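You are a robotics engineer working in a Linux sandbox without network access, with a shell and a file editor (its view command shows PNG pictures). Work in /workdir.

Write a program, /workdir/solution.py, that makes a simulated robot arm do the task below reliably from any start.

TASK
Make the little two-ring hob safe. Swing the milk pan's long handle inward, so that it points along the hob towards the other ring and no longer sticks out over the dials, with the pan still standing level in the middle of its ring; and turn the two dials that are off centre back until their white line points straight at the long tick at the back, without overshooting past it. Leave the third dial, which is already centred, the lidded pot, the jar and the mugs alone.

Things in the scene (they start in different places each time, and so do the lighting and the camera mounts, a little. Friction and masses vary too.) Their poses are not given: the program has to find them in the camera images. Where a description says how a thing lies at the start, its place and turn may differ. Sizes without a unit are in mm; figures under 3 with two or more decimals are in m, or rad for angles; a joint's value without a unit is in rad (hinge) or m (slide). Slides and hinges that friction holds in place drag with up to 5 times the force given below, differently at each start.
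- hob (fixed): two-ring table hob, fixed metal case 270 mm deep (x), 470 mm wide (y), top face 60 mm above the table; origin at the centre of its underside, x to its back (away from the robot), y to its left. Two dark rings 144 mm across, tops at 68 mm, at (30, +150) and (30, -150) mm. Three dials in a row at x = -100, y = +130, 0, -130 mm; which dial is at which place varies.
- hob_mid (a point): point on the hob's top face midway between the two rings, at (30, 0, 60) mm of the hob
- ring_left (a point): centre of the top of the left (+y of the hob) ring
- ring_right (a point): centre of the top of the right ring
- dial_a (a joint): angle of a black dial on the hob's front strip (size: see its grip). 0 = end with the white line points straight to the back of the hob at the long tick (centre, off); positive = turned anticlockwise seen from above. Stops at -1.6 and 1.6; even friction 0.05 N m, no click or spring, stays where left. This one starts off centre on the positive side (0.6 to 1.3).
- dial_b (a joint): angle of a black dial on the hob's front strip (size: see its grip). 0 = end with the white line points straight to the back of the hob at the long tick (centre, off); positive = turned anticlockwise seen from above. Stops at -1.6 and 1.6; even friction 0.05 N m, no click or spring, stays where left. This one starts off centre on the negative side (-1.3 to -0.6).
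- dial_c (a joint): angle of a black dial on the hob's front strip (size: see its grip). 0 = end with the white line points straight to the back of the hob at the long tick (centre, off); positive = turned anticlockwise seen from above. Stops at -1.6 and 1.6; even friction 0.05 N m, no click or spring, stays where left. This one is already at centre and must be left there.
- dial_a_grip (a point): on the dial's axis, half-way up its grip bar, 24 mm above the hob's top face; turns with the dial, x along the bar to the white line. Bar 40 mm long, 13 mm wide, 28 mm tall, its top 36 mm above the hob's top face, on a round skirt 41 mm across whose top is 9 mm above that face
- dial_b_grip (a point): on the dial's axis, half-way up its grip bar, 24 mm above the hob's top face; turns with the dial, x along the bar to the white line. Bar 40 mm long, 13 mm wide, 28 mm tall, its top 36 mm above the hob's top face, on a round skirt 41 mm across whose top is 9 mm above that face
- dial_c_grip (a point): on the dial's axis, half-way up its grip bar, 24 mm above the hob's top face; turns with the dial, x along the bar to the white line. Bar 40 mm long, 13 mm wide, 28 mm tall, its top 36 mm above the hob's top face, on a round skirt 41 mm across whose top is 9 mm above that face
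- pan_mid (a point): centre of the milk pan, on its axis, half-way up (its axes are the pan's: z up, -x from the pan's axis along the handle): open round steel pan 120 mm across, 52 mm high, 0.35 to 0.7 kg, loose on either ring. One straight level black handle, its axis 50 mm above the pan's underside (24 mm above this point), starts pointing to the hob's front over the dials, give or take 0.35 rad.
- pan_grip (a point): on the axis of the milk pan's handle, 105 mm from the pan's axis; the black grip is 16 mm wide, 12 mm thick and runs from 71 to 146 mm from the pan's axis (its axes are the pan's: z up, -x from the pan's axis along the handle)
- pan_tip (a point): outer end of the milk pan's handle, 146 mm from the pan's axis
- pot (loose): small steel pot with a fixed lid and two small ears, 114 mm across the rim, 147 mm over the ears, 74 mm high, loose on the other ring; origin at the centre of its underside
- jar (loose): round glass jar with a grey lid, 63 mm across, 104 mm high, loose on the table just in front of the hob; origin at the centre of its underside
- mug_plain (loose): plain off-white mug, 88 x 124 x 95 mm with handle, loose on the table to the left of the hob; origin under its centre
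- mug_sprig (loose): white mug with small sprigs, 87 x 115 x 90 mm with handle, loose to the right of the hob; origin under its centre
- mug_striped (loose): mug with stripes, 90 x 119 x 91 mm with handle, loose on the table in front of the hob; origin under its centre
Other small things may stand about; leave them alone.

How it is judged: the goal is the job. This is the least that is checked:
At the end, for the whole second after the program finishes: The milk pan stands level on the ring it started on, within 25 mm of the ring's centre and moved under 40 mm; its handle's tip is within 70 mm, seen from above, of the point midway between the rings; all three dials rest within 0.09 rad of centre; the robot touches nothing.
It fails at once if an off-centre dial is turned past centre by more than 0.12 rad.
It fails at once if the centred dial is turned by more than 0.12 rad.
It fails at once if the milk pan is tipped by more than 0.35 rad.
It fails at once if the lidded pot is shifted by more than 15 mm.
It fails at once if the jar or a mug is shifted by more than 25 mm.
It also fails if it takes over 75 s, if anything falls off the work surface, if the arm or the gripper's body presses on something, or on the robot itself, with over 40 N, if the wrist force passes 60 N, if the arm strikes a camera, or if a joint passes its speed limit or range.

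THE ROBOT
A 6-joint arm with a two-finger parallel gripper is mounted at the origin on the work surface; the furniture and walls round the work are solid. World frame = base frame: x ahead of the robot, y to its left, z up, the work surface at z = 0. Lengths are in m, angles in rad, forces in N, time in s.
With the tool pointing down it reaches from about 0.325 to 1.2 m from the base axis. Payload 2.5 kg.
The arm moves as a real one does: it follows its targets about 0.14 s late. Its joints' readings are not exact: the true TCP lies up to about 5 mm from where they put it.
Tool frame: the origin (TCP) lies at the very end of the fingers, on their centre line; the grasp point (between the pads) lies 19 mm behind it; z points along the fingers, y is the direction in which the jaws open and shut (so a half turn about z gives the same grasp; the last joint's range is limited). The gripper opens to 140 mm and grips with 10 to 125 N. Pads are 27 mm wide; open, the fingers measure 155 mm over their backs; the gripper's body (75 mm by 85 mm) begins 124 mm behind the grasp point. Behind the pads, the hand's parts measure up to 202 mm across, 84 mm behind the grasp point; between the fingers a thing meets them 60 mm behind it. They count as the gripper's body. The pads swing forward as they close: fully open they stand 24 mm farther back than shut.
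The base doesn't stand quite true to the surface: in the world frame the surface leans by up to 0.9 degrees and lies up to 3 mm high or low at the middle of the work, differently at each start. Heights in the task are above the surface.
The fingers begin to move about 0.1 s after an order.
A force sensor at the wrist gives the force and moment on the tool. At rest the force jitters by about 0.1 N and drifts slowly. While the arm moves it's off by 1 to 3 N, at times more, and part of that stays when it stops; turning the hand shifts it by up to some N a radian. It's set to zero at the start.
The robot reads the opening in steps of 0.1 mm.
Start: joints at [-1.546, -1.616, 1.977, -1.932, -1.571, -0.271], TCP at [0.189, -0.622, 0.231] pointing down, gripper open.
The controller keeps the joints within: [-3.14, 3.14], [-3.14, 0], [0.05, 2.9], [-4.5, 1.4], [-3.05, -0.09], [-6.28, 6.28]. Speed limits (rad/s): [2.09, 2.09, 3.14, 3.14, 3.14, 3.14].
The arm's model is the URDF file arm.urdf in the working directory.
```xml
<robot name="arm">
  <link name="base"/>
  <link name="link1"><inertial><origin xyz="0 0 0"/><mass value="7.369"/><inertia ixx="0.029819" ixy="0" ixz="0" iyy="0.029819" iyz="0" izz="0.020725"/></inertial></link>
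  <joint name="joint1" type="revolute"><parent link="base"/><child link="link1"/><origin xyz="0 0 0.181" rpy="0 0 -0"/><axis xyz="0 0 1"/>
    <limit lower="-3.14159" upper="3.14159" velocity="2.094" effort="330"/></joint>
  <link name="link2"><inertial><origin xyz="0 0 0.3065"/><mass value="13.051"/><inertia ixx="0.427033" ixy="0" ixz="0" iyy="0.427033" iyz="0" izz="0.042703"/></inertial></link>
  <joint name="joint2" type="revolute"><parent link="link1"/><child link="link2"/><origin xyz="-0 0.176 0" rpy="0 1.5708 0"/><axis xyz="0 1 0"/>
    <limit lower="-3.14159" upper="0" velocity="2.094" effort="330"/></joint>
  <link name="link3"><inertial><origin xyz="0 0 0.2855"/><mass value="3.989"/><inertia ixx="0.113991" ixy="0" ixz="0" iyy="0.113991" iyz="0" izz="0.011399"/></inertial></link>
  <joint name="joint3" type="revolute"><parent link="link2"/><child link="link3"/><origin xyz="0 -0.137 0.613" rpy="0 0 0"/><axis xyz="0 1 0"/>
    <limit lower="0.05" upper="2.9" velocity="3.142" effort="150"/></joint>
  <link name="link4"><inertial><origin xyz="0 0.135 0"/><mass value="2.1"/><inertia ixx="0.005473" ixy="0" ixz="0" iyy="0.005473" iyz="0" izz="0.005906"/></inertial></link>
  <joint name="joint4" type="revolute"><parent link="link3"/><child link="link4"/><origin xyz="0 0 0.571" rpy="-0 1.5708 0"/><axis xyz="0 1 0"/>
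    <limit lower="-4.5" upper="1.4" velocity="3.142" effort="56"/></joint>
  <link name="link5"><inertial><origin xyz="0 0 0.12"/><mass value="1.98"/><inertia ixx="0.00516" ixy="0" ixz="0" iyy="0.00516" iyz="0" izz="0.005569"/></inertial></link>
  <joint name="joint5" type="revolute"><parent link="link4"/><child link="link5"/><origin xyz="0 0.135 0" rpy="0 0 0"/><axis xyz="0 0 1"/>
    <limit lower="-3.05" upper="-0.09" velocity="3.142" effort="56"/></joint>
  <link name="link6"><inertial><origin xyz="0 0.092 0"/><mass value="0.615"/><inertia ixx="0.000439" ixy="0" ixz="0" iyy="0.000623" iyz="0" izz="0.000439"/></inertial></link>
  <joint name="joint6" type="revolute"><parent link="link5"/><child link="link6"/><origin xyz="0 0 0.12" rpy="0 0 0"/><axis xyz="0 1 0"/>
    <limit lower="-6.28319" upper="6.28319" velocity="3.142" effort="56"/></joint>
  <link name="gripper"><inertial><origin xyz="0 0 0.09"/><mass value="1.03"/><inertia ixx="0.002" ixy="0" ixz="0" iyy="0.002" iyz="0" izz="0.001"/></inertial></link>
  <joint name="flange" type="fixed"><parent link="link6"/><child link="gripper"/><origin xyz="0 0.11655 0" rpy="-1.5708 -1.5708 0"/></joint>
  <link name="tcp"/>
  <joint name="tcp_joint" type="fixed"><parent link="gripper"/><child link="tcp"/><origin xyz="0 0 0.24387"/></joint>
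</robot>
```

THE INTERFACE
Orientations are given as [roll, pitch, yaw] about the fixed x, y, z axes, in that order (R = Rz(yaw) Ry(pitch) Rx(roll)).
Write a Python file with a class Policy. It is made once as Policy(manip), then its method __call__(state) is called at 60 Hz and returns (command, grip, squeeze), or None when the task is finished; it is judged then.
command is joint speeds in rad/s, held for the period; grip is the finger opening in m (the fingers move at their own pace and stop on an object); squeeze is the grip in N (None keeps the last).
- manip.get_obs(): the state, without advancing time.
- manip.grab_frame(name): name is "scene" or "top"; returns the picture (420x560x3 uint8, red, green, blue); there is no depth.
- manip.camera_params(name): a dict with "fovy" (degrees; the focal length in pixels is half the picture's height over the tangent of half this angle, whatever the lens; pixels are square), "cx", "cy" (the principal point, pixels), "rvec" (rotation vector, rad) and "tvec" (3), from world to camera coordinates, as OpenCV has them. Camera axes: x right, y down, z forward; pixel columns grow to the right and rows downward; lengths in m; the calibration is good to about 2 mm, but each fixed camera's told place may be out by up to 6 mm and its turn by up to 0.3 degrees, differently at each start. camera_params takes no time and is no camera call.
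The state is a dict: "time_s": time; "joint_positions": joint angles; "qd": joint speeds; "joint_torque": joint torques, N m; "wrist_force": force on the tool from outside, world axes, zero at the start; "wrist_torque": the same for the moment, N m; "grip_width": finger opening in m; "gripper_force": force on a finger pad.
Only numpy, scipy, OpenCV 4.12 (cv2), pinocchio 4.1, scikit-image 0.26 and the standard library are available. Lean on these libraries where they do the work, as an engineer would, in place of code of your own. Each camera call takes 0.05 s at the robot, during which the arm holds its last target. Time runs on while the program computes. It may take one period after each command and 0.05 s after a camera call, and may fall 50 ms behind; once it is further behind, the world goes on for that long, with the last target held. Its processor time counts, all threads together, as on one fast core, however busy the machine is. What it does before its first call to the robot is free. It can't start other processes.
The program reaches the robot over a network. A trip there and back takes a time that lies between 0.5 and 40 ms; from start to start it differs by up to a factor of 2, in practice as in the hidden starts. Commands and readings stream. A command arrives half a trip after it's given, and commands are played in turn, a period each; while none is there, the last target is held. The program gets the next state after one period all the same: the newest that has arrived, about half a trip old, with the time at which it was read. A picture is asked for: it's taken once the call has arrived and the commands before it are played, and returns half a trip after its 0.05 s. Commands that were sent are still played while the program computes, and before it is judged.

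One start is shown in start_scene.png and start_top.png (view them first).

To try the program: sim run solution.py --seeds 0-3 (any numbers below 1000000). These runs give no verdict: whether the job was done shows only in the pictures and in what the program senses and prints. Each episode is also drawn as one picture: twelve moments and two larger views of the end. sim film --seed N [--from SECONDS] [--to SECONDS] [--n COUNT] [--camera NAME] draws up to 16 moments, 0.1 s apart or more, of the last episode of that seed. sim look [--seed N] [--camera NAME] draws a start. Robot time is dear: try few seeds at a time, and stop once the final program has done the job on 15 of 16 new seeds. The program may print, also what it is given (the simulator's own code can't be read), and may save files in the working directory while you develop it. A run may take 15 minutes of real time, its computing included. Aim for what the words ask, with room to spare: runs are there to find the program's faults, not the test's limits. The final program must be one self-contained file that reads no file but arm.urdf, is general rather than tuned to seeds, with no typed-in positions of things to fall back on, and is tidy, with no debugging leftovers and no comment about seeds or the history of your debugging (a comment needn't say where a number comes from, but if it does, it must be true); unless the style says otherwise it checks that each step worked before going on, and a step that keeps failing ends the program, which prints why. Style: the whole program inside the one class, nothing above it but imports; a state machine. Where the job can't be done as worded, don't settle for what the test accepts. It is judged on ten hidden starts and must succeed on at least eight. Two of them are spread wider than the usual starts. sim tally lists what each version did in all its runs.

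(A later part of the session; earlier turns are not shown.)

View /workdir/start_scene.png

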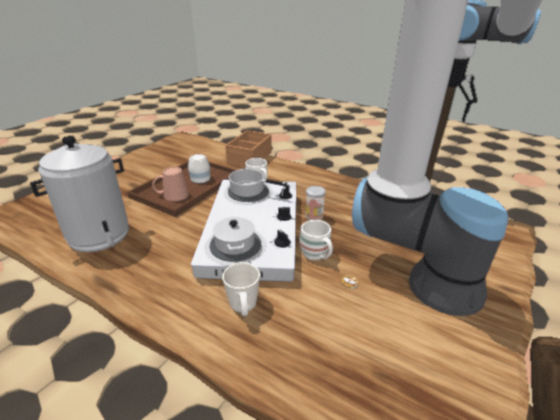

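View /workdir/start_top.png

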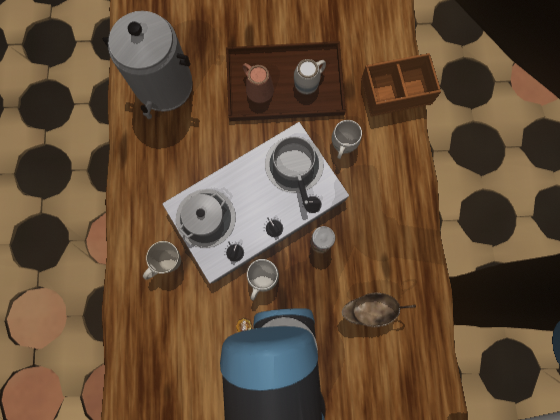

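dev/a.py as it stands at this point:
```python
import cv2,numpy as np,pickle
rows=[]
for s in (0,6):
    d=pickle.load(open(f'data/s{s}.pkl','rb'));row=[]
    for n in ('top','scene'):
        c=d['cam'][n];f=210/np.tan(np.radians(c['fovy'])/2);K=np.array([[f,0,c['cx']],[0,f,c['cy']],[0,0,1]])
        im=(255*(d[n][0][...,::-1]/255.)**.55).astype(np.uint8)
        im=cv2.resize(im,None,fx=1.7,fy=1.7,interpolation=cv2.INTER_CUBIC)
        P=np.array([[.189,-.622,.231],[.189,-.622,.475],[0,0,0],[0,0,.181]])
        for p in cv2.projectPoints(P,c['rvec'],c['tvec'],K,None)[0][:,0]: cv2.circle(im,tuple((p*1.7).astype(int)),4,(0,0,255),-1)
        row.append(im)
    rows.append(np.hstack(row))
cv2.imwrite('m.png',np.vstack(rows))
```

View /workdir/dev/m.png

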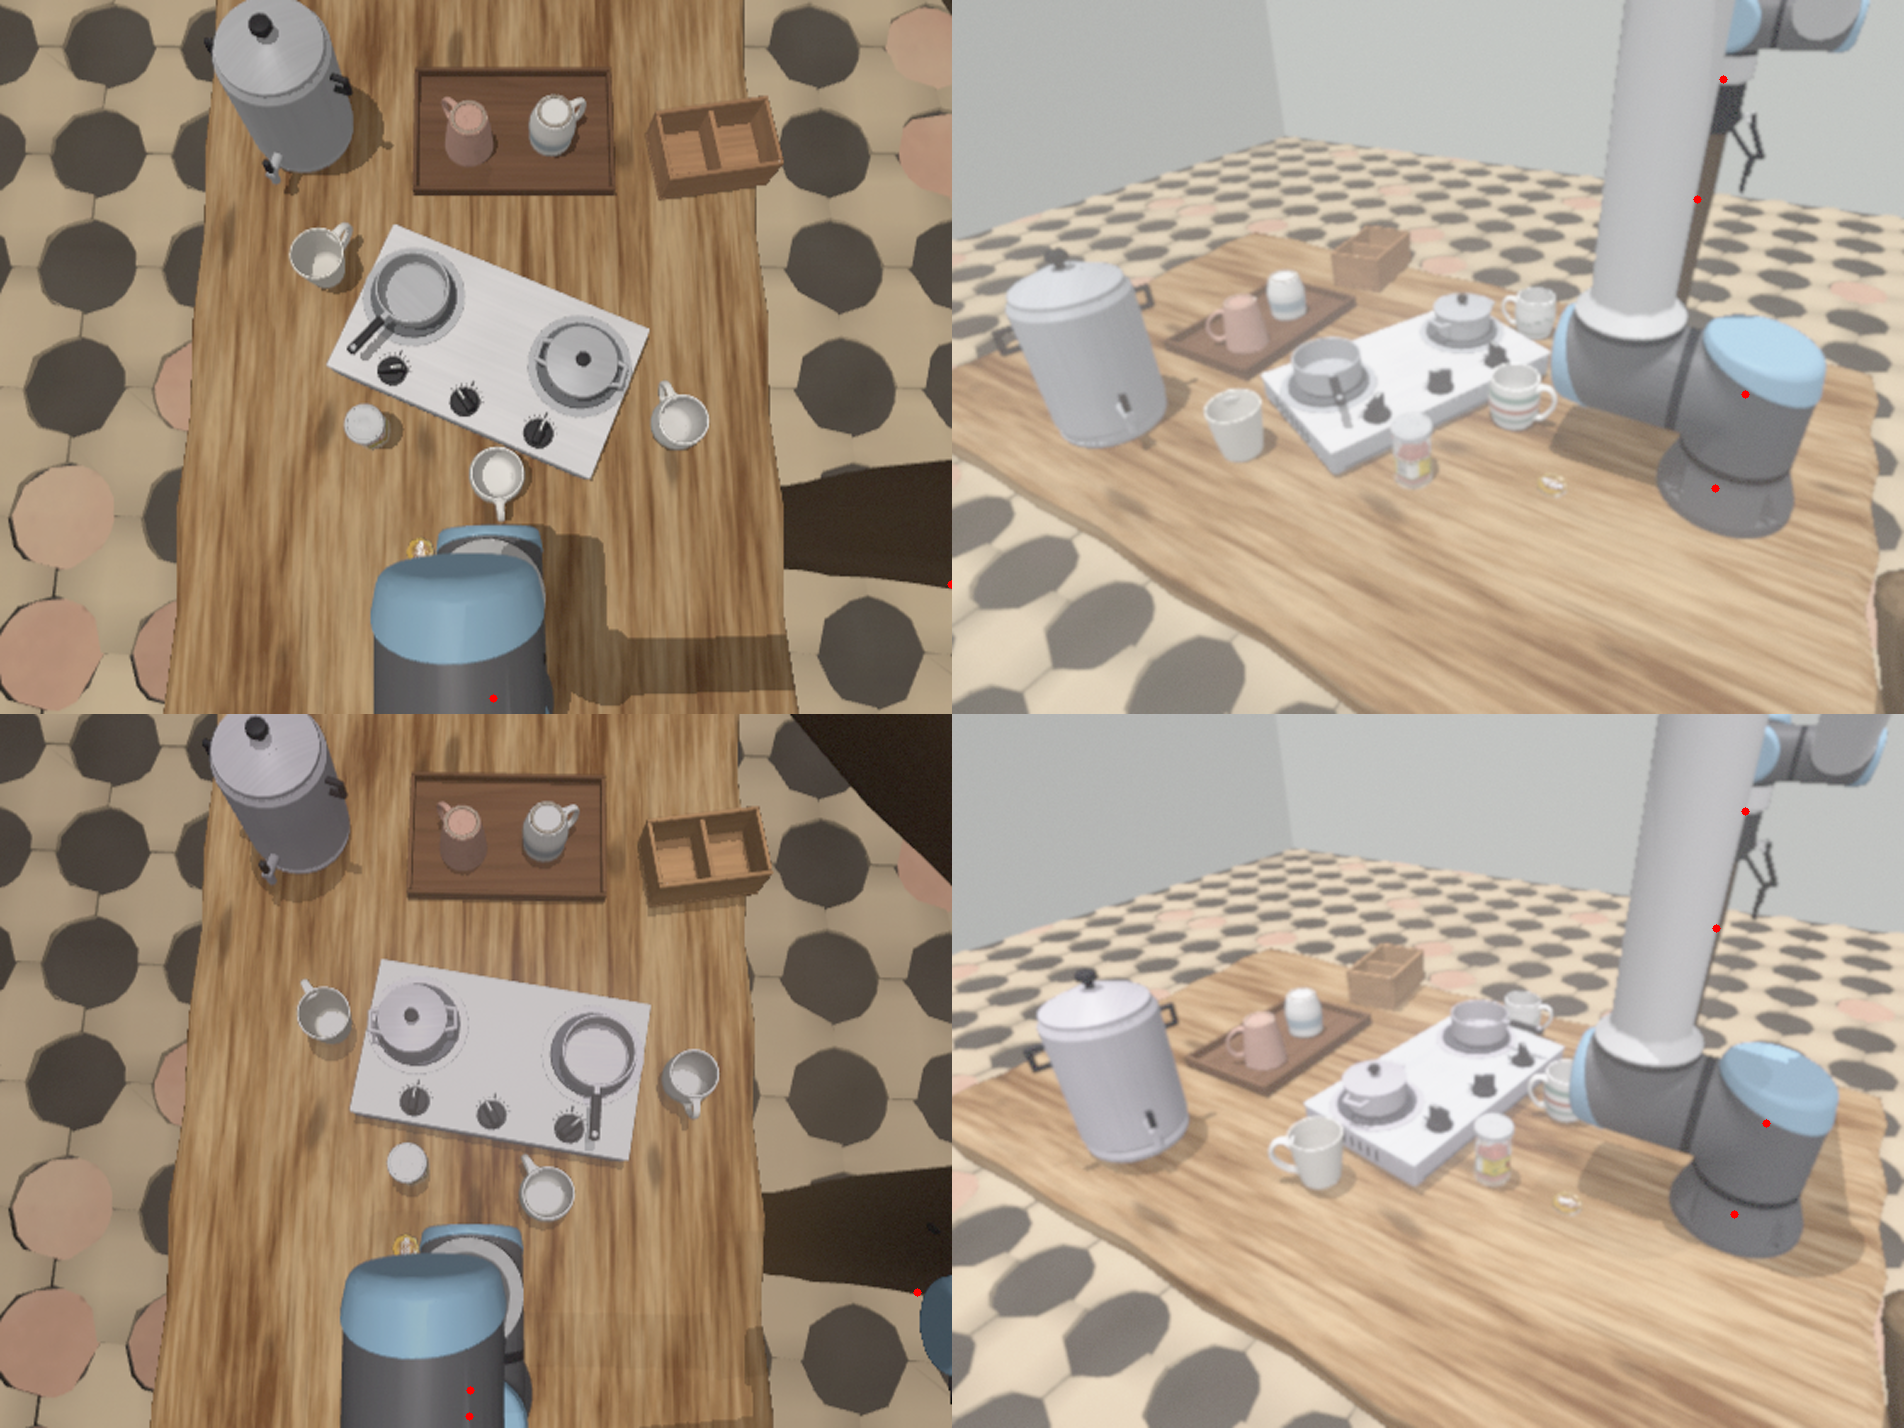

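```bash
cd /workdir/dev; cat > vis.py <<'E'
import cv2
import numpy as np
from scipy import ndimage, optimize
class V:
    HOB_HALF = np.array([0.135, 0.235])
    HOB_TOP = 0.060
    def __init__(self,cam):
        f = 210 / np.tan(np.radians(cam["fovy"]) / 2)
        K = np.array([[f, 0, cam["cx"]], [0, f, cam["cy"]], [0, 0, 1]])
        R = cv2.Rodrigues(np.asarray(cam["rvec"], float))[0]
        self.projection = K @ np.column_stack([R, np.ravel(cam["tvec"])])
    @staticmethod
    def place(pose, points):
        c, s = np.cos(pose[2]), np.sin(pose[2])
        return np.asarray(points) @ np.array([[c, s], [-s, c]]) + pose[:2]
    @staticmethod
    def grid(xs, ys):
        return np.stack(np.meshgrid(xs, ys, indexing="ij"), -1)
    def sample(self, image, xy, z):
        P = self.projection
        h = xy @ P[:, :2].T + P[:, 2] * z + P[:, 3]
        return ndimage.map_coordinates(image, [h[..., 1] / h[..., 2], h[..., 0] / h[..., 2]], order=1, mode="nearest")
    def find_hob(self, rgb):
        red, blue = rgb[..., 0], rgb[..., 2]
        metal = ((blue > 0.7 * red) & (blue > 60)).astype(np.float32)
        step = 0.01
        cells = self.grid(np.arange(0.0, 1.15, step), np.arange(-0.7, 0.7, step))
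        plan = self.sample(metal, cells, self.HOB_TOP)
        n = 32
        around = self.grid(*[np.arange(-n, n + 1) * step] * 2)
        best = (-np.inf,)
        for yaw in np.arange(-1.5, 1.5, 0.05):
            outside = (np.abs(self.place([0, 0, -yaw], around)) - self.HOB_HALF).max(-1)
            kernel = np.where(outside < 0, 1.0, np.where(outside < 0.03, -1.0, 0.0)) / (outside < 0).sum()
            score = cv2.filter2D(plan, -1, kernel, borderType=cv2.BORDER_CONSTANT)
            at = np.unravel_index(score.argmax(), score.shape)
            best = max(best, (score[at], *cells[at], yaw))
        pose = np.array(best[1:])
        along = np.linspace(-0.9, 0.9, 40)
        ones = np.ones_like(along)
        rim = np.vstack([np.c_[ones, along], np.c_[-ones, along], np.c_[along, ones], np.c_[along, -ones]]) * self.HOB_HALF
        normal = np.repeat([[1, 0], [-1, 0], [0, 1], [0, -1]], len(along), axis=0)
        scale = 1.0
        for reach in (0.02, 0.007):
            out = np.arange(-reach, reach, 0.0002)
            profile = self.sample(blue, self.place(pose, scale * rim[:, None] + normal[:, None] * out[:, None]), self.HOB_TOP)
            fall = ndimage.gaussian_filter1d(profile**2, 6, axis=1, order=1, mode="nearest")
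            edge = self.place(pose, scale * rim + normal * out[fall.argmin(1)][:, None])
            def misfit(p):
                return ((self.place([0, 0, -p[2]], edge - p[:2]) - p[3] * rim) * normal).sum(1)
            fit = optimize.least_squares(misfit, [*pose, scale], loss="soft_l1", f_scale=0.0005)
            pose, scale = fit.x[:3], fit.x[3]
        self.q=(best[0],scale,np.mean(np.abs(fit.fun)<0.002),np.median(fit.fun.reshape(4,-1),1)*1000)
        return pose
E
cat > b.py <<'E'
from vis import *
import pickle,time
np.set_printoptions(precision=4,suppress=True)
A=[];B=[]
for s in range(8):
    d=pickle.load(open(f'data/s{s}.pkl','rb'));v=V(d['cam']['top']);im=np.mean(d['top'],0).astype(np.float32)
    t=time.time();h=v.find_hob(im);print(s,h,v.q,time.time()-t)
    g=im.mean(2)
    o=-np.arange(-.035,.035,.00035)
    col=[]
    for y in(.13,0,-.13):
        p=v.sample(g,v.place(h,v.grid(o,o)+np.array([-.1,y])*v.q[1]),.096);p=cv2.cvtColor((255*(p/255)**.6).astype(np.uint8),8)
        cv2.circle(p,(100,100),2,(0,0,255),-1);cv2.circle(p,(100,100),57,(0,0,255),1);col.append(p)
    A.append(np.vstack(col))
    y=.15 if s in(0,1,3,4,7) else -.15
    p=v.sample(g,v.place(h,v.grid(-np.arange(-.1,.17,.0005),-np.arange(-.1,.1,.0005))+[.03,y]),.12);p=cv2.cvtColor(p.astype(np.uint8),8)
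    for r in (120,142,292):
        for a in np.arange(0,6.28,.1): cv2.circle(p,(int(200+r*np.cos(a)),int(200+r*np.sin(a))),1,(0,0,255),-1)
    B.append(p)
cv2.imwrite('m.png',np.vstack([np.hstack(A)[:,:1600],np.hstack(B[:4]),np.hstack(B[4:])]))
E
python3 b.py
```

View /workdir/dev/m.png

```text
0 [ 0.5622  0.0053 -0.413 ] (np.float32(0.8218314), np.float64(0.9971395452937355), np.float64(1.0), array([-0.5735, -0.5435,  0.3494,  0.2154])) 0.10759782791137695
1 [0.638  0.1233 0.0828] (np.float32(0.8225327), np.float64(0.9895083033735844), np.float64(1.0), array([-0.8708, -0.7899,  0.4173,  0.3216])) 0.09133100509643555
2 [ 0.5672 -0.1123 -0.6095] (np.float32(0.84190357), np.float64(0.995472101944017), np.float64(0.99375), array([-0.4409, -0.3636,  0.1702,  0.1593])) 0.09384799003601074
3 [ 0.5439 -0.0578 -0.2536] (np.float32(0.82169354), np.float64(0.9935079530940579), np.float64(1.0), array([-0.2423, -0.1616,  0.0752,  0.1304])) 0.09340238571166992
4 [0.5489 0.1412 0.3118] (np.float32(0.83895344), np.float64(0.9908329052485532), np.float64(1.0), array([-0.618 , -0.4284,  0.333 ,  0.2183])) 0.09325313568115234
5 [ 0.6032 -0.0312 -0.1194] (np.float32(0.8256821), np.float64(0.9878346311385658), np.float64(0.9875), array([-0.5829, -0.4507,  0.3444,  0.182 ])) 0.09708476066589355
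6 [ 0.5471 -0.0381 -0.1524] (np.float32(0.8582137), np.float64(0.9966580882438886), np.float64(0.98125), array([-0.5739, -0.6474,  0.3723,  0.3751])) 0.0948953628540039
7 [0.6085 0.0662 0.1628] (np.float32(0.80459166), np.float64(0.9974201145506874), np.float64(0.95625), array([-0.0217, -0.0683, -0.0108,  0.0071])) 0.10770773887634277
```

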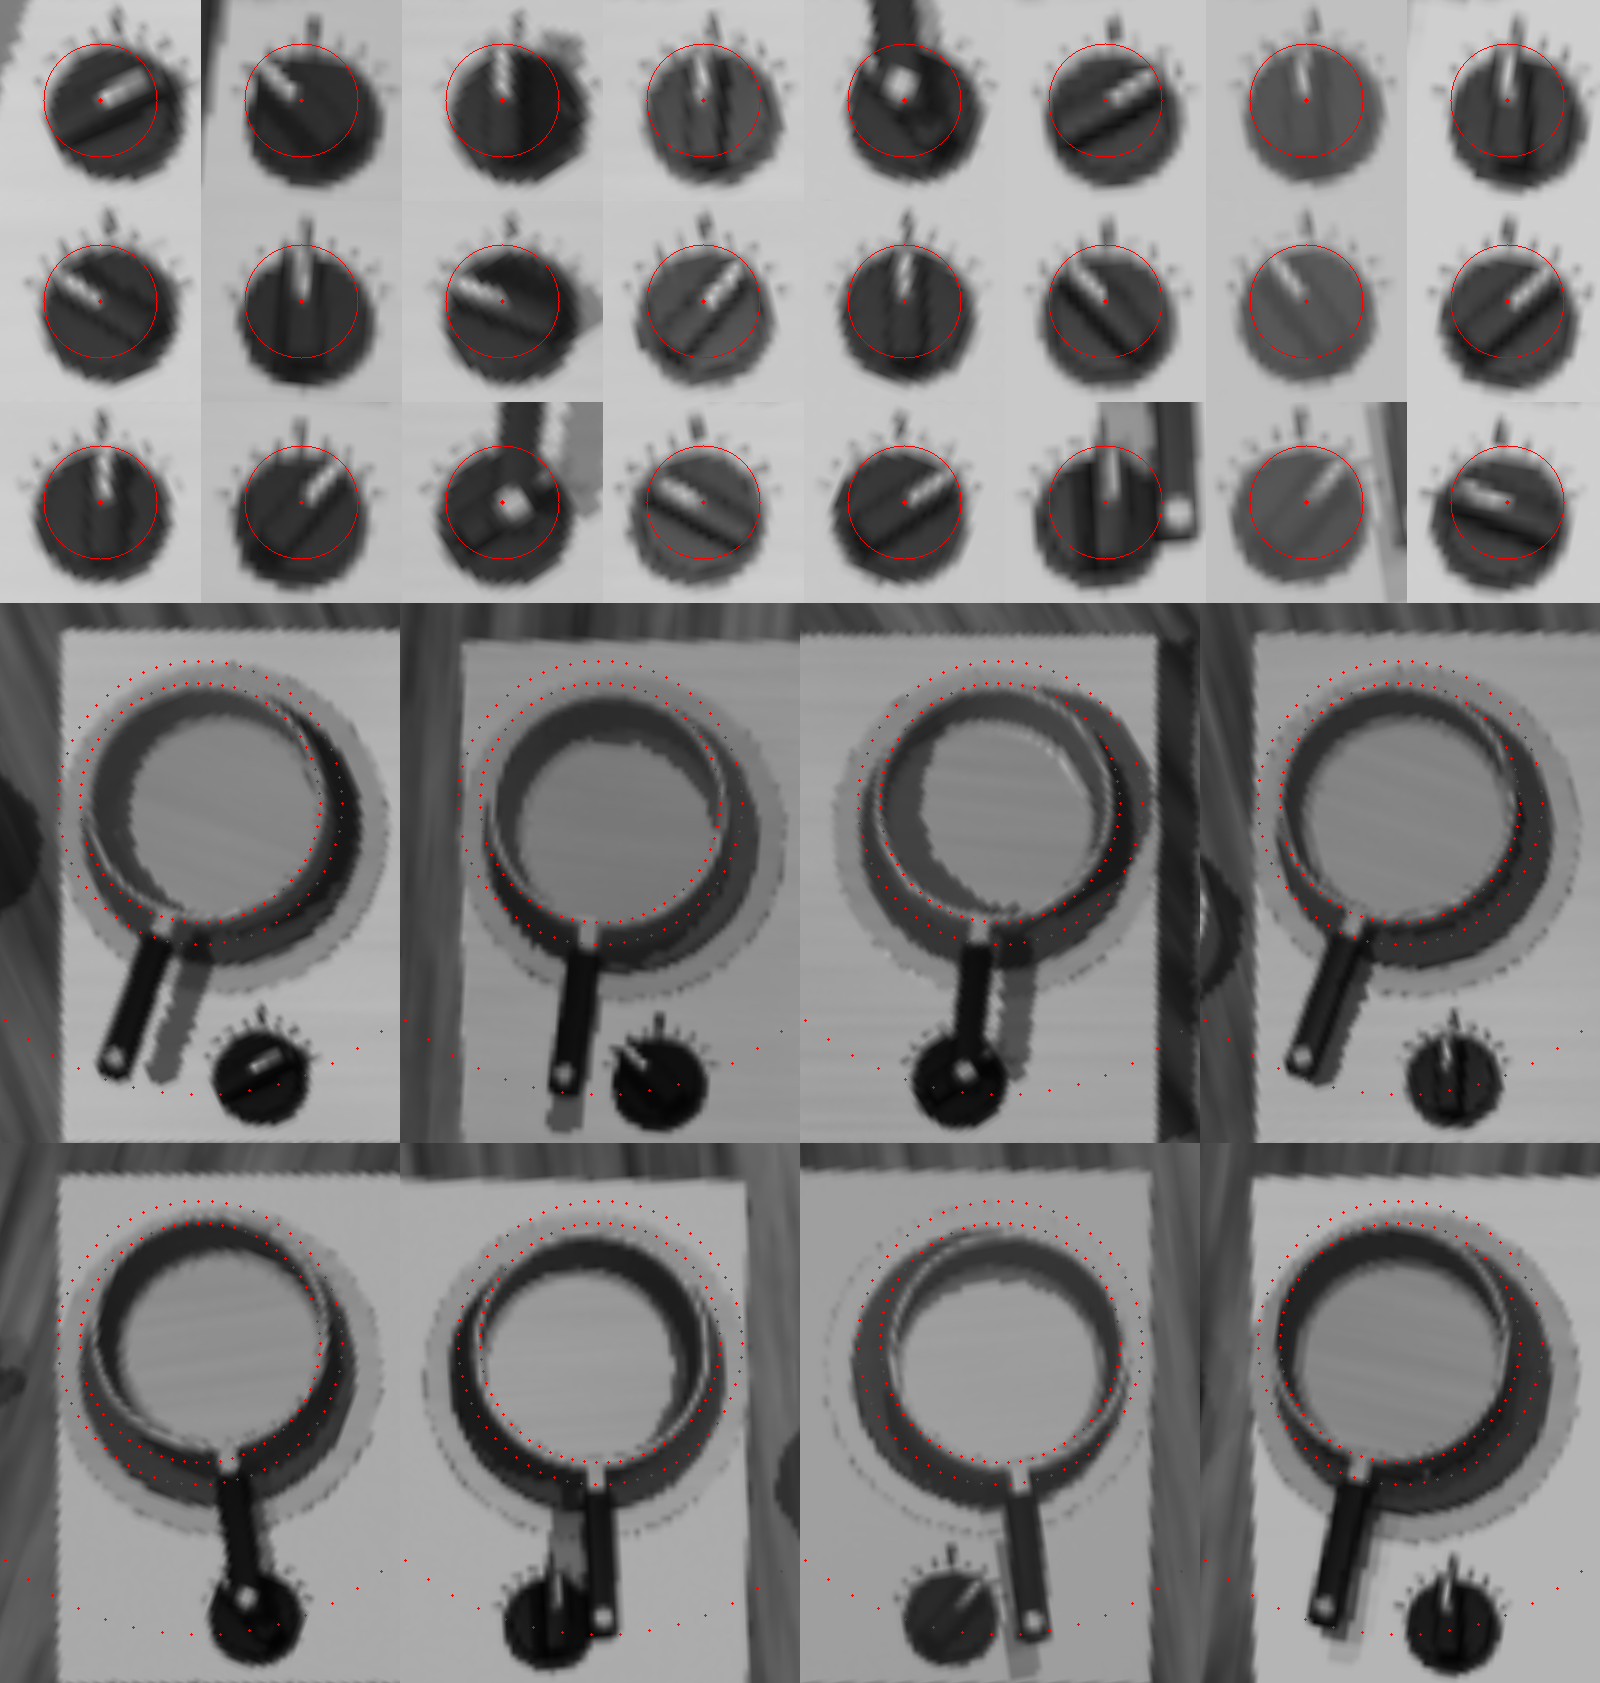

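```bash
cd /workdir; cat > solution.py <<'E'
import cv2
import numpy as np
import pinocchio as pin
from scipy import ndimage, optimize


class Policy:
    """Makes the hob safe: centres the dials and swings the pan's handle inward.

    A state machine. Each state is a generator that yields one joint speed
    command per period and returns the next state, or None to finish.

        look -> choose -> feel_height                     -> choose
                       -> grip_dial   -> turn_dial -> let_go -> choose
                       -> grip_handle -> swing_pan -> let_go -> choose
                       -> park -> look

    The top camera finds things; touching the hob and holding a dial show where
    the hob lies for the arm. The job ends only on a picture that shows it done.
    A hob pose is (x, y, yaw); a hand pose is (x, y, z, yaw), fingers down.
    """

    # The hob, in its own frame; heights are above the table.
    HOB_HALF = np.array([0.135, 0.235])
    HOB_TOP = 0.060
    HOB_MID = np.array([0.030, 0.0])
    BARE_SPOT = np.array([-0.025, 0.0])
    RINGS = np.array([[0.030, 0.150], [0.030, -0.150]])
    DIALS = np.array([[-0.100, 0.130], [-0.100, 0.0], [-0.100, -0.130]])
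    SKIRT_FOOT = 0.063
    BAR_TOP = 0.096
    BAR_WIDTH = 0.013

    # The pan; radii are from its axis.
    RIM_TOP = 0.120
    RIM_RADIUS = 0.059
    HANDLE_TOP = 0.123
    HANDLE_WIDTH = 0.016
    HOLD_RADIUS = 0.095
    RIVET_RADIUS = 0.137
    TIP_RADIUS = 0.146

    # Fingertip heights.
    DIAL_HOLD_HEIGHT = 0.076
    HANDLE_HOLD_HEIGHT = 0.105
    TRAVEL_HEIGHT = 0.185

    PERIOD = 1 / 60
    PARK_RADIUS = 0.52
    BUMP_FORCE = 8.0
    JAM_FORCE = 30.0
    COMPLIANCE = 0.0005  # m/s per N

    OFF_CENTRE = 0.3
    DIAL_TOLERANCE = 0.06
    PAN_TOLERANCE = 0.010
    TIP_TOLERANCE = 0.025
    MAX_TRIES = 3
    LAST_START = 58.0  # s; a step begun later might not end in time

    def __init__(self, manip):
        self.manip = manip
        self.model = pin.buildModelFromUrdf("arm.urdf")
        self.data = self.model.createData()
        self.tcp = self.model.getFrameId("tcp")

        self.obs = manip.get_obs()
        self.joints = np.array(self.obs["joint_positions"], float)
        self.target = self.hand_pose()
        self.park_pose = self.target.copy()
        self.park_pose[:2] *= self.PARK_RADIUS / np.linalg.norm(self.target[:2])
        self.opening = self.obs["grip_width"]
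        self.squeeze = 10.0
        self.force_zero = np.zeros(3)

        self.projection = None
        self.hob = None
        self.hob_scale = 1.0  # apparent size over true size
        self.ring = None
        self.pan = None  # centre and direction of the handle, in the hob's frame
        self.dial_angles = {}  # of the dials that the handle does not hide

        self.height_offset = None
        self.plane_offset = np.zeros(2)
        self.bar_contacts = []

        self.jobs = []  # dial numbers and "pan"
        self.job = None
        self.picture_is_current = False
        self.tries = {}
        self.state = self.look()

    def __call__(self, state):
        self.obs = state
        while self.state is not None:
            try:
                return next(self.state), self.opening, self.squeeze
            except StopIteration as end:
                self.state = end.value() if end.value else None
        return None

    # ---------------------------------------------------------------- states

    def look(self):
        """Take a picture and list what is left to do."""
        yield from self.wait(0.3)
        problem = self.read_picture(self.manip.grab_frame("top").astype(np.float32))
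        if problem:
            print(problem)
            return self.look if self.may_try("look") else None
        self.picture_is_current = True
        self.jobs = [
            dial for dial, angle in self.dial_angles.items()
            if abs(angle) > (self.DIAL_TOLERANCE if dial in self.tries else self.OFF_CENTRE)
        ]
        off_ring = np.linalg.norm(self.pan[:2] - self.ring)
        off_mid = np.linalg.norm(self.place(self.pan, [self.TIP_RADIUS, 0]) - self.HOB_MID)
        if off_ring > self.PAN_TOLERANCE or off_mid > self.TIP_TOLERANCE:
            self.jobs.append("pan")
        dials = ", ".join(f"dial {d} at {a:+.3f} rad" for d, a in self.dial_angles.items())
        print(f"Seen: {dials}; pan {1000 * off_ring:.0f} mm from its ring's centre, "
              f"handle tip {1000 * off_mid:.0f} mm from the hob's middle")
        return self.choose

    def choose(self):
        """Pick the next job; with none left, check the work or finish."""
        yield from self.wait(self.PERIOD)
        if not self.jobs:
            if not self.picture_is_current:
                return self.park
            print("Done: the hob is safe")
            return None
        if self.obs["time_s"] > self.LAST_START:
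            print(f"Giving up: no time left for {self.jobs}")
            return None
        self.picture_is_current = False
        if self.height_offset is None:
            return self.feel_height if self.may_try("feel height") else None
        self.job = self.jobs.pop(0)
        if not self.may_try(self.job):
            return None
        return self.grip_handle if self.job == "pan" else self.grip_dial

    def feel_height(self):
        """Touch a bare spot of the hob's top with shut fingers."""
        self.opening = 0.0
        if self.tries["feel height"] == 1:
            yield from self.move(self.park_pose)
        spot = self.place(self.hob, self.BARE_SPOT)
        yield from self.hover(spot, self.hob[2] + np.pi / 2)
        if (yield from self.lower(self.HOB_TOP + 0.015)):
            yield from self.zero_force()
            while self.target[2] > self.HOB_TOP - 0.018 and self.force()[2] < 3.0:
                yield self.step(self.target - [0, 0, 0.007 * self.PERIOD, 0])
            if self.force()[2] >= 3.0:
                touch = self.hand_pose()
                self.height_offset = touch[2] - self.HOB_TOP
                yield self.step(touch)
        if self.height_offset is None:
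            print("The hob's top is not at the expected height")
        yield from self.rise()
        return self.choose

    def grip_dial(self):
        """Straddle the dial's bar and close on it, letting it centre the hand."""
        well_placed = self.bar_contacts and self.tries[self.job] == 1
        self.opening = 0.040 if well_placed else 0.054
        axis = self.place(self.hob, self.DIALS[self.job]) + self.plane_offset
        yield from self.hover(axis, self.hob[2] + self.dial_angles[self.job])
        if not (yield from self.lower(self.DIAL_HOLD_HEIGHT + self.height_offset)):
            print(f"Bumped into something on the way down to dial {self.job}")
            return self.let_go
        if not (yield from self.close_on(self.BAR_WIDTH)):
            print(f"No good hold on dial {self.job}")
            return self.let_go
        self.note_bar_contact()
        return self.turn_dial

    def turn_dial(self):
        """Turn the hand, and the bar clamped in it, until it is square to the hob."""
        start = self.target[3]
        turn = -self.dial_angles[self.job]
        for share in self.ramp(0.6 + abs(turn) / 0.45):
            if np.linalg.norm(self.force()) > self.JAM_FORCE:
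                print(f"Dial {self.job} jammed")
                return self.let_go
            yield self.give_way(start + share * turn)
        for _ in self.ramp(0.6):
            yield self.give_way(start + turn)
        self.note_bar_contact()
        return self.let_go

    def grip_handle(self):
        """Close on the pan's handle from above."""
        self.opening = 0.046
        hold = self.place(self.hob, self.place(self.pan, [self.HOLD_RADIUS, 0]))
        yield from self.hover(hold + self.plane_offset, self.hob[2] + self.pan[2])
        if not (yield from self.lower(self.HANDLE_HOLD_HEIGHT + self.height_offset)):
            print("Bumped into something on the way down to the pan's handle")
            return self.let_go
        if not (yield from self.close_on(self.HANDLE_WIDTH)):
            print("No good hold on the pan's handle")
            return self.let_go
        return self.swing_pan

    def swing_pan(self):
        """Slide the pan round its own axis and onto the ring's centre, without lifting."""
        inward = -np.sign(self.ring[1]) * np.pi / 2
        change = np.r_[self.ring - self.pan[:2], self.wrap(inward - self.pan[2], 2 * np.pi)]
        start = self.target.copy()

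        def hold(share):
            pan = self.pan + share * change
            return np.r_[self.place(self.hob, self.place(pan, [self.HOLD_RADIUS, 0])), 0, pan[2]]

        for share in self.ramp(1.0 + abs(change[2]) / 0.6):
            if np.linalg.norm(self.force()) > self.JAM_FORCE:
                print("The pan jammed")
                break
            yield self.step(start + hold(share) - hold(0))
        yield from self.wait(0.3)
        return self.let_go

    def let_go(self):
        """Open the fingers gently and rise straight up."""
        start = self.opening
        for share in self.ramp(0.6):
            self.opening = start + share * max(0.040 - start, 0)
            yield self.step(self.target)
        yield from self.wait(0.25)
        self.squeeze = 10.0
        if self.obs["grip_width"] < 0.030:
            print("Giving up: the fingers do not open")
            return None
        yield from self.rise()
        return self.choose

    def park(self):
        """Move the arm out of the camera's view."""
        yield from self.move(self.park_pose)
        return self.look

    def may_try(self, step):
        self.tries[step] = self.tries.get(step, 0) + 1
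        if self.tries[step] > self.MAX_TRIES:
            name = step if isinstance(step, str) else f"dial {step}"
            print(f"Giving up: the step '{name}' keeps failing")
        return self.tries[step] <= self.MAX_TRIES

    # ---------------------------------------------------------------- motion

    def hand_pose(self):
        pin.framesForwardKinematics(self.model, self.data, np.array(self.obs["joint_positions"]))
        tcp = self.data.oMf[self.tcp]
        return np.r_[tcp.translation, np.arctan2(tcp.rotation[1, 0], tcp.rotation[0, 0])]

    def step(self, pose):
        """Joint speeds that bring the arm's target to a nearby hand pose in one period."""
        self.target = np.array(pose, float)
        goal = pin.SE3(pin.rpy.rpyToMatrix(np.pi, 0.0, self.target[3]), self.target[:3])
        q = self.joints.copy()
        for _ in range(2):
            jacobian = pin.computeFrameJacobian(self.model, self.data, q, self.tcp)
            pin.framesForwardKinematics(self.model, self.data, q)
            error = pin.log6(self.data.oMf[self.tcp].actInv(goal)).vector
            q += np.linalg.lstsq(jacobian, error, rcond=1e-3)[0]
        q = np.clip(q, self.model.lowerPositionLimit + 0.02, self.model.upperPositionLimit - 0.02)
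        speeds = (q - self.joints) / self.PERIOD
        speeds /= max(1.0, np.max(np.abs(speeds) / (0.8 * self.model.velocityLimit)))
        self.joints += speeds * self.PERIOD
        return speeds

    def ramp(self, seconds):
        """A smooth rise from 0 to 1, one value per period."""
        count = max(1, round(seconds / self.PERIOD))
        return (1 - np.cos(np.pi * np.arange(1, count + 1) / count)) / 2

    def wait(self, seconds):
        for _ in self.ramp(seconds):
            yield self.step(self.target)

    def move(self, pose):
        """Move through free space, on an arc round the base."""
        start, end = (np.r_[np.hypot(p[0], p[1]), np.arctan2(p[1], p[0]), p[2:]]
                      for p in (self.target, pose))
        seconds = 0.3 + np.max(np.abs(end - start) / [0.35, 0.8, 0.3, 1.3])
        for share in self.ramp(seconds):
            radius, bearing, z, yaw = start + share * (end - start)
            yield self.step([radius * np.cos(bearing), radius * np.sin(bearing), z, yaw])

    def hover(self, xy, direction):
        """Go above a point, with the pads parallel to a direction."""
        yaw = self.park_pose[3] + self.wrap(direction - self.park_pose[3], np.pi)
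        yield from self.move(np.r_[xy, self.TRAVEL_HEIGHT, yaw])

    def rise(self):
        yield from self.move(np.r_[self.target[:2], self.TRAVEL_HEIGHT, self.target[3]])

    def lower(self, height):
        """Go straight down; returns False if the fingers meet something."""
        yield from self.zero_force()
        x, y, z, yaw = self.target
        for share in self.ramp(0.3 + (z - height) / 0.1):
            if np.linalg.norm(self.force()) > self.BUMP_FORCE:
                yield self.step([x, y, self.hand_pose()[2] + 0.003, yaw])
                return False
            yield self.step([x, y, height + (1 - share) ** 2 * (z - height), yaw])
        return True

    # ----------------------------------------------------------------- touch

    def force(self):
        return self.obs["wrist_force"] - self.force_zero

    def zero_force(self):
        yield from self.wait(0.3)
        self.force_zero = np.array(self.obs["wrist_force"])

    def give_way(self, yaw):
        """One period of drifting with the sideways force on the hand."""
        drift = self.COMPLIANCE * self.PERIOD * self.force()[:2]
        return self.step(np.r_[self.target[:2] + drift, self.target[2], yaw])

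    def close_on(self, width):
        """Close slowly while giving way; returns whether a thing this wide is held."""
        yield from self.zero_force()
        for _ in self.ramp(5.0):
            if self.obs["grip_width"] < width + 0.001 or self.opening == 0:
                break
            freedom = max(0.0, 1 - np.linalg.norm(self.force()[:2]) / 10.0)
            self.opening = max(0.0, self.opening - 0.03 * freedom * self.PERIOD)
            yield self.give_way(self.target[3])
        if self.obs["grip_width"] > width + 0.008:
            return False
        self.opening, self.squeeze = 0.0, 50.0
        for _ in self.ramp(0.6):
            yield self.give_way(self.target[3])
        return abs(self.obs["grip_width"] - width) < 0.004

    def note_bar_contact(self):
        """A held bar's axis lies midway between the pads: refit the camera-to-arm offset."""
        hand = self.hand_pose()
        across = np.array([-np.sin(hand[3]), np.cos(hand[3])])
        seen = self.place(self.hob, self.DIALS[self.job])
        self.bar_contacts.append([*across, across @ (hand[:2] - seen)])
        weak_prior = [[0.12, 0, 0], [0, 0.12, 0]]
        rows = np.array(self.bar_contacts + weak_prior)
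        self.plane_offset = np.linalg.lstsq(rows[:, :2], rows[:, 2], rcond=None)[0]

    # ---------------------------------------------------------------- vision

    def read_picture(self, rgb):
        """Update the hob, pan and dials; returns what could not be seen, if anything."""
        if self.hob is None:
            self.projection = self.camera_projection(rgb.shape[0])
            self.hob, self.hob_scale = self.find_hob(rgb)
            if self.hob is None:
                return "Cannot see the hob"
        grey = rgb.mean(axis=2)
        rings = self.RINGS if self.ring is None else [self.ring]
        contrast, pan, ring = max(((*self.find_pan(grey, ring), ring) for ring in rings),
                                  key=lambda found: found[0])
        if contrast < 0.5:
            return "Cannot see the pan's handle"
        self.pan, self.ring = pan, ring
        handle_is_in = abs(np.cos(pan[2])) < 0.4
        self.dial_angles = {
            dial: self.read_dial(grey, axis) for dial, axis in enumerate(self.DIALS)
            if handle_is_in or axis[1] * ring[1] <= 0
        }
        if None in self.dial_angles.values():
            return "Cannot see the white line of a dial"
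        return None

    def camera_projection(self, picture_height):
        camera = self.manip.camera_params("top")
        focal = picture_height / 2 / np.tan(np.radians(camera["fovy"]) / 2)
        intrinsics = np.array([[focal, 0, camera["cx"]], [0, focal, camera["cy"]], [0, 0, 1]])
        rotation = cv2.Rodrigues(np.array(camera["rvec"], float))[0]
        return intrinsics @ np.column_stack([rotation, np.ravel(camera["tvec"])])

    def sample(self, image, xy, z):
        """The image's values at world points on a level plane."""
        pixel = xy @ self.projection[:, :2].T + self.projection[:, 2:] @ [z, 1]
        rows, columns = pixel[..., 1] / pixel[..., 2], pixel[..., 0] / pixel[..., 2]
        return ndimage.map_coordinates(image, [rows, columns], order=1, mode="nearest")

    def sample_hob(self, image, xy, z):
        """The same for points in the hob's frame."""
        return self.sample(image, self.place(self.hob, self.hob_scale * xy), z)

    def find_hob(self, rgb):
        """Match a pale rectangle against the wooden table, then fit its four edges."""
        red, blue = rgb[..., 0], rgb[..., 2]
        pale = ((blue > 0.7 * red) & (blue > 0.5 * np.median(red))).astype(np.float32)
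        cell = 0.01
        cells = self.grid(np.arange(0.0, 1.2, cell), np.arange(-0.7, 0.7, cell))
        plan = self.sample(pale, cells, self.HOB_TOP)
        around = self.grid(*[np.arange(-32, 33) * cell] * 2)
        matches = []
        for yaw in np.arange(-1.5, 1.5, 0.04):
            outside = (np.abs(self.place([0, 0, -yaw], around)) - self.HOB_HALF).max(axis=-1)
            kernel = np.select([outside < 0, outside < 0.03], [1.0, -1.0])
            score = cv2.filter2D(plan, -1, kernel, borderType=cv2.BORDER_CONSTANT)
            matches.append((score.max(), *cells.reshape(-1, 2)[score.argmax()], yaw))
        fitted = np.r_[max(matches)[1:], 1.0]

        normals = np.repeat([[1, 0], [-1, 0], [0, 1], [0, -1]], 40, axis=0)
        along = np.tile(np.linspace(-0.9, 0.9, 40), 4)[:, None]
        outline = (normals + along * normals[:, ::-1]) * self.HOB_HALF

        def misfit(p, edge):
            local = self.place([0, 0, -p[2]], edge - p[:2])
            return np.sum((local - p[3] * outline) * normals, axis=1)

        for reach in (0.020, 0.008):
            out = np.arange(-reach, reach, 0.0002)[:, None]
            rays = self.place(fitted, fitted[3] * outline[:, None] + normals[:, None] * out)
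            edge = self.steepest_rise(rays, -self.sample(blue, rays, self.HOB_TOP))
            fit = optimize.least_squares(misfit, fitted, args=(edge,), loss="soft_l1", f_scale=5e-4)
            fitted = fit.x
        if np.mean(np.abs(fit.fun) < 0.002) < 0.6 or abs(fitted[3] - 1) > 0.04:
            return None, 1.0
        return fitted[:3], fitted[3]

    def find_pan(self, grey, ring):
        """Match the black grip, its steel neck and rivet, and the rim: (contrast, pan pose)."""
        shade = np.log(cv2.GaussianBlur(grey, (0, 0), 0.5) + 10)
        parts = [
            (np.linspace(0.075, 0.128, 8), [-0.005, 0, 0.005], -1.0),
            (np.linspace(0.085, 0.140, 6), [-0.011, 0.011], 0.4),
            ([0.063, 0.067], [0], 0.3),
            ([self.RIVET_RADIUS], [0], 0.3),
        ]
        rim = self.spokes(np.linspace(0.3, 2 * np.pi - 0.3, 60),
                          self.RIM_RADIUS + np.array([-0.004, 0, 0.004]))

        def handle_contrast(centres, direction):
            total = 0
            for xs, ys, weight in parts:
                points = self.place([0, 0, direction], self.grid(xs, ys).reshape(-1, 2))
                values = self.sample_hob(shade, centres[..., None, :] + points, self.HANDLE_TOP)
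                total = total + weight * values.mean(axis=-1)
            return total

        def cost(pan):
            ridge = self.sample_hob(shade, pan[:2] + rim, self.RIM_TOP) @ [-0.5, 1, -0.5]
            return -handle_contrast(pan[:2], pan[2]) - np.clip(ridge, -0.2, 0.2).mean()

        centres = ring + self.grid(*[np.linspace(-0.03, 0.03, 21)] * 2).reshape(-1, 2)
        matches = []
        for direction in np.pi + np.sign(ring[1]) * np.arange(-0.9, 2.1, 0.04):
            contrast = handle_contrast(centres, direction)
            matches.append((contrast.max(), *centres[contrast.argmax()], direction))
        rough = np.array(max(matches)[1:])
        simplex = np.vstack([rough, rough + np.diag([0.002, 0.002, 0.02])])
        pan = optimize.minimize(cost, rough, method="Nelder-Mead",
                                options={"initial_simplex": simplex}).x
        return handle_contrast(pan[:2], pan[2]), pan

    def read_dial(self, grey, axis):
        """The angle of the white line about the centre of the dial's skirt, or None."""
        rays = axis + self.spokes(np.linspace(0.6, 2 * np.pi - 0.6, 60),
                                  np.arange(0.017, 0.031, 0.0002))
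        edge = self.steepest_rise(rays, self.sample_hob(grey, rays, self.SKIRT_FOOT))
        skirt = optimize.least_squares(lambda p: np.linalg.norm(edge - p[:2], axis=1) - p[2],
                                       [*axis, 0.024], loss="soft_l1", f_scale=3e-4).x
        angles = np.arange(-2.0, 2.0, 0.01)
        lines = skirt[:2] + self.spokes(angles, np.linspace(0.007, 0.016, 10))
        brightness = self.sample_hob(grey, lines, self.BAR_TOP).mean(axis=1)
        black, white = np.median(brightness), brightness.max()
        if white < 1.3 * black:
            return None
        near_peak = np.abs(angles - angles[brightness.argmax()]) < 0.4
        excess = np.maximum(brightness - (0.6 * black + 0.4 * white), 0)
        return np.average(angles, weights=excess * near_peak)

    # -------------------------------------------------------------- geometry

    @staticmethod
    def steepest_rise(rays, values):
        """The point on each ray where the values sampled along it rise fastest."""
        slope = ndimage.gaussian_filter1d(values, 6, axis=1, order=1, mode="nearest")
        return rays[np.arange(len(rays)), slope.argmax(axis=1)]

    @staticmethod
    def place(pose, points):
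        """Points given in the frame (x, y, yaw), expressed in that frame's parent."""
        c, s = np.cos(pose[2]), np.sin(pose[2])
        return np.asarray(points) @ np.array([[c, s], [-s, c]]) + pose[:2]

    @staticmethod
    def grid(xs, ys):
        return np.stack(np.meshgrid(xs, ys, indexing="ij"), axis=-1)

    @staticmethod
    def spokes(angles, radii):
        return np.c_[np.cos(angles), np.sin(angles)][:, None] * radii[:, None]

    @staticmethod
    def wrap(angle, period):
        return (angle + period / 2) % period - period / 2
E
cat > dev/c.py <<'E'
import sys;sys.path.insert(0,'/workdir')
from solution import *
import pickle,time
np.set_printoptions(precision=4,suppress=True)
class M:
    def __init__(s,d):s.d=d
    def get_obs(s):return s.d['st']
    def camera_params(s,n):return s.d['cam'][n]
def draw(p,im):
    g=im.mean(2)
    q=p.sample_hob(g,p.place(p.pan,p.grid(np.arange(-.08,.16,.0007),np.arange(-.08,.08,.0007))),.121);q=cv2.cvtColor(q.astype(np.uint8),8);c=.08/.0007
    for a in np.arange(0,6.28,.15): cv2.circle(q,(round(c+.06/.0007*np.cos(a)),round(c+.06/.0007*np.sin(a))),1,(0,0,255),-1)
    cv2.rectangle(q,(round(c-11.4),round(c+101)),(round(c+11.4),round(c+208.6)),(0,0,255));return q
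if __name__=='__main__':
  B=[]
  for s in range(8):
    d=pickle.load(open(f'dev/data/s{s}.pkl','rb'));p=Policy(M(d));im=d['top'][0].astype(np.float32)
    t=time.time();r=p.read_picture(im);t=time.time()-t
    print(s,r,p.hob,round(p.hob_scale,4),p.pan-[*p.ring,np.pi],{k:round(float(v),3) for k,v in p.dial_angles.items()},np.array([p.find_pan(im.mean(2),r)[0] for r in p.RINGS]),round(t,2),np.array([p.read_dial(im.mean(2),a) for a in p.DIALS]))
    B.append(draw(p,im))
  print(p.park_pose)
  cv2.imwrite('dev/m.png',np.vstack([np.hstack(B[:4]),np.hstack(B[4:])]))
E
python3 dev/c.py
```

View /workdir/dev/m.png

```text
0 None [ 0.5622  0.0052 -0.4131] 1.0005 [ 0.0011 -0.0024 -0.3213] {1: 1.026, 2: 0.004} [1.5314 0.9866] 0.38 [-1.0298  1.0257  0.0038]
1 None [0.6381 0.1233 0.0828] 0.9924 [-0.0021 -0.0024 -0.1444] {1: -0.029, 2: -0.67} [1.5204 0.993 ] 0.37 [ 0.7318 -0.0294 -0.6705]
2 None [ 0.5672 -0.1124 -0.6098] 0.9988 [ 0.0006  0.0037 -0.1063] {0: 0.053, 1: 1.193} [1.2311 1.3072] 0.35 [ 0.0529  1.1932 -0.9409]
3 None [ 0.5438 -0.0577 -0.2533] 0.9967 [ 0.0013  0.0022 -0.3395] {1: -0.75, 2: 1.095} [1.1752 0.7691] 0.35 [ 0.0097 -0.7496  1.0954]
4 None [0.5488 0.1412 0.3118] 0.9939 [ 0.0071 -0.0035  0.15  ] {1: 0.004, 2: -0.928} [1.2897 0.9455] 0.34 [ 0.0561  0.0038 -0.9278]
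5 None [ 0.6031 -0.0312 -0.119 ] 0.9915 [-0.002   0.0034  0.0375] {0: -1.093, 1: 0.712} [0.9281 1.3071] 0.34 [-1.0929  0.7122 -0.1278]
6 None [ 0.5472 -0.0381 -0.1526] 0.9999 [-0.0033 -0.0043  0.0804] {0: 0.046, 1: 0.607} [0.6483 1.0827] 0.32 [ 0.0458  0.6074 -0.67  ]
7 None [0.6083 0.0661 0.1628] 1.0007 [ 0.0008  0.0052 -0.228 ] {1: -0.887, 2: 1.208} [1.3605 0.876 ] 0.35 [ 0.0096 -0.8868  1.2078]
[ 0.1516 -0.4974  0.2312 -1.275 ]
```

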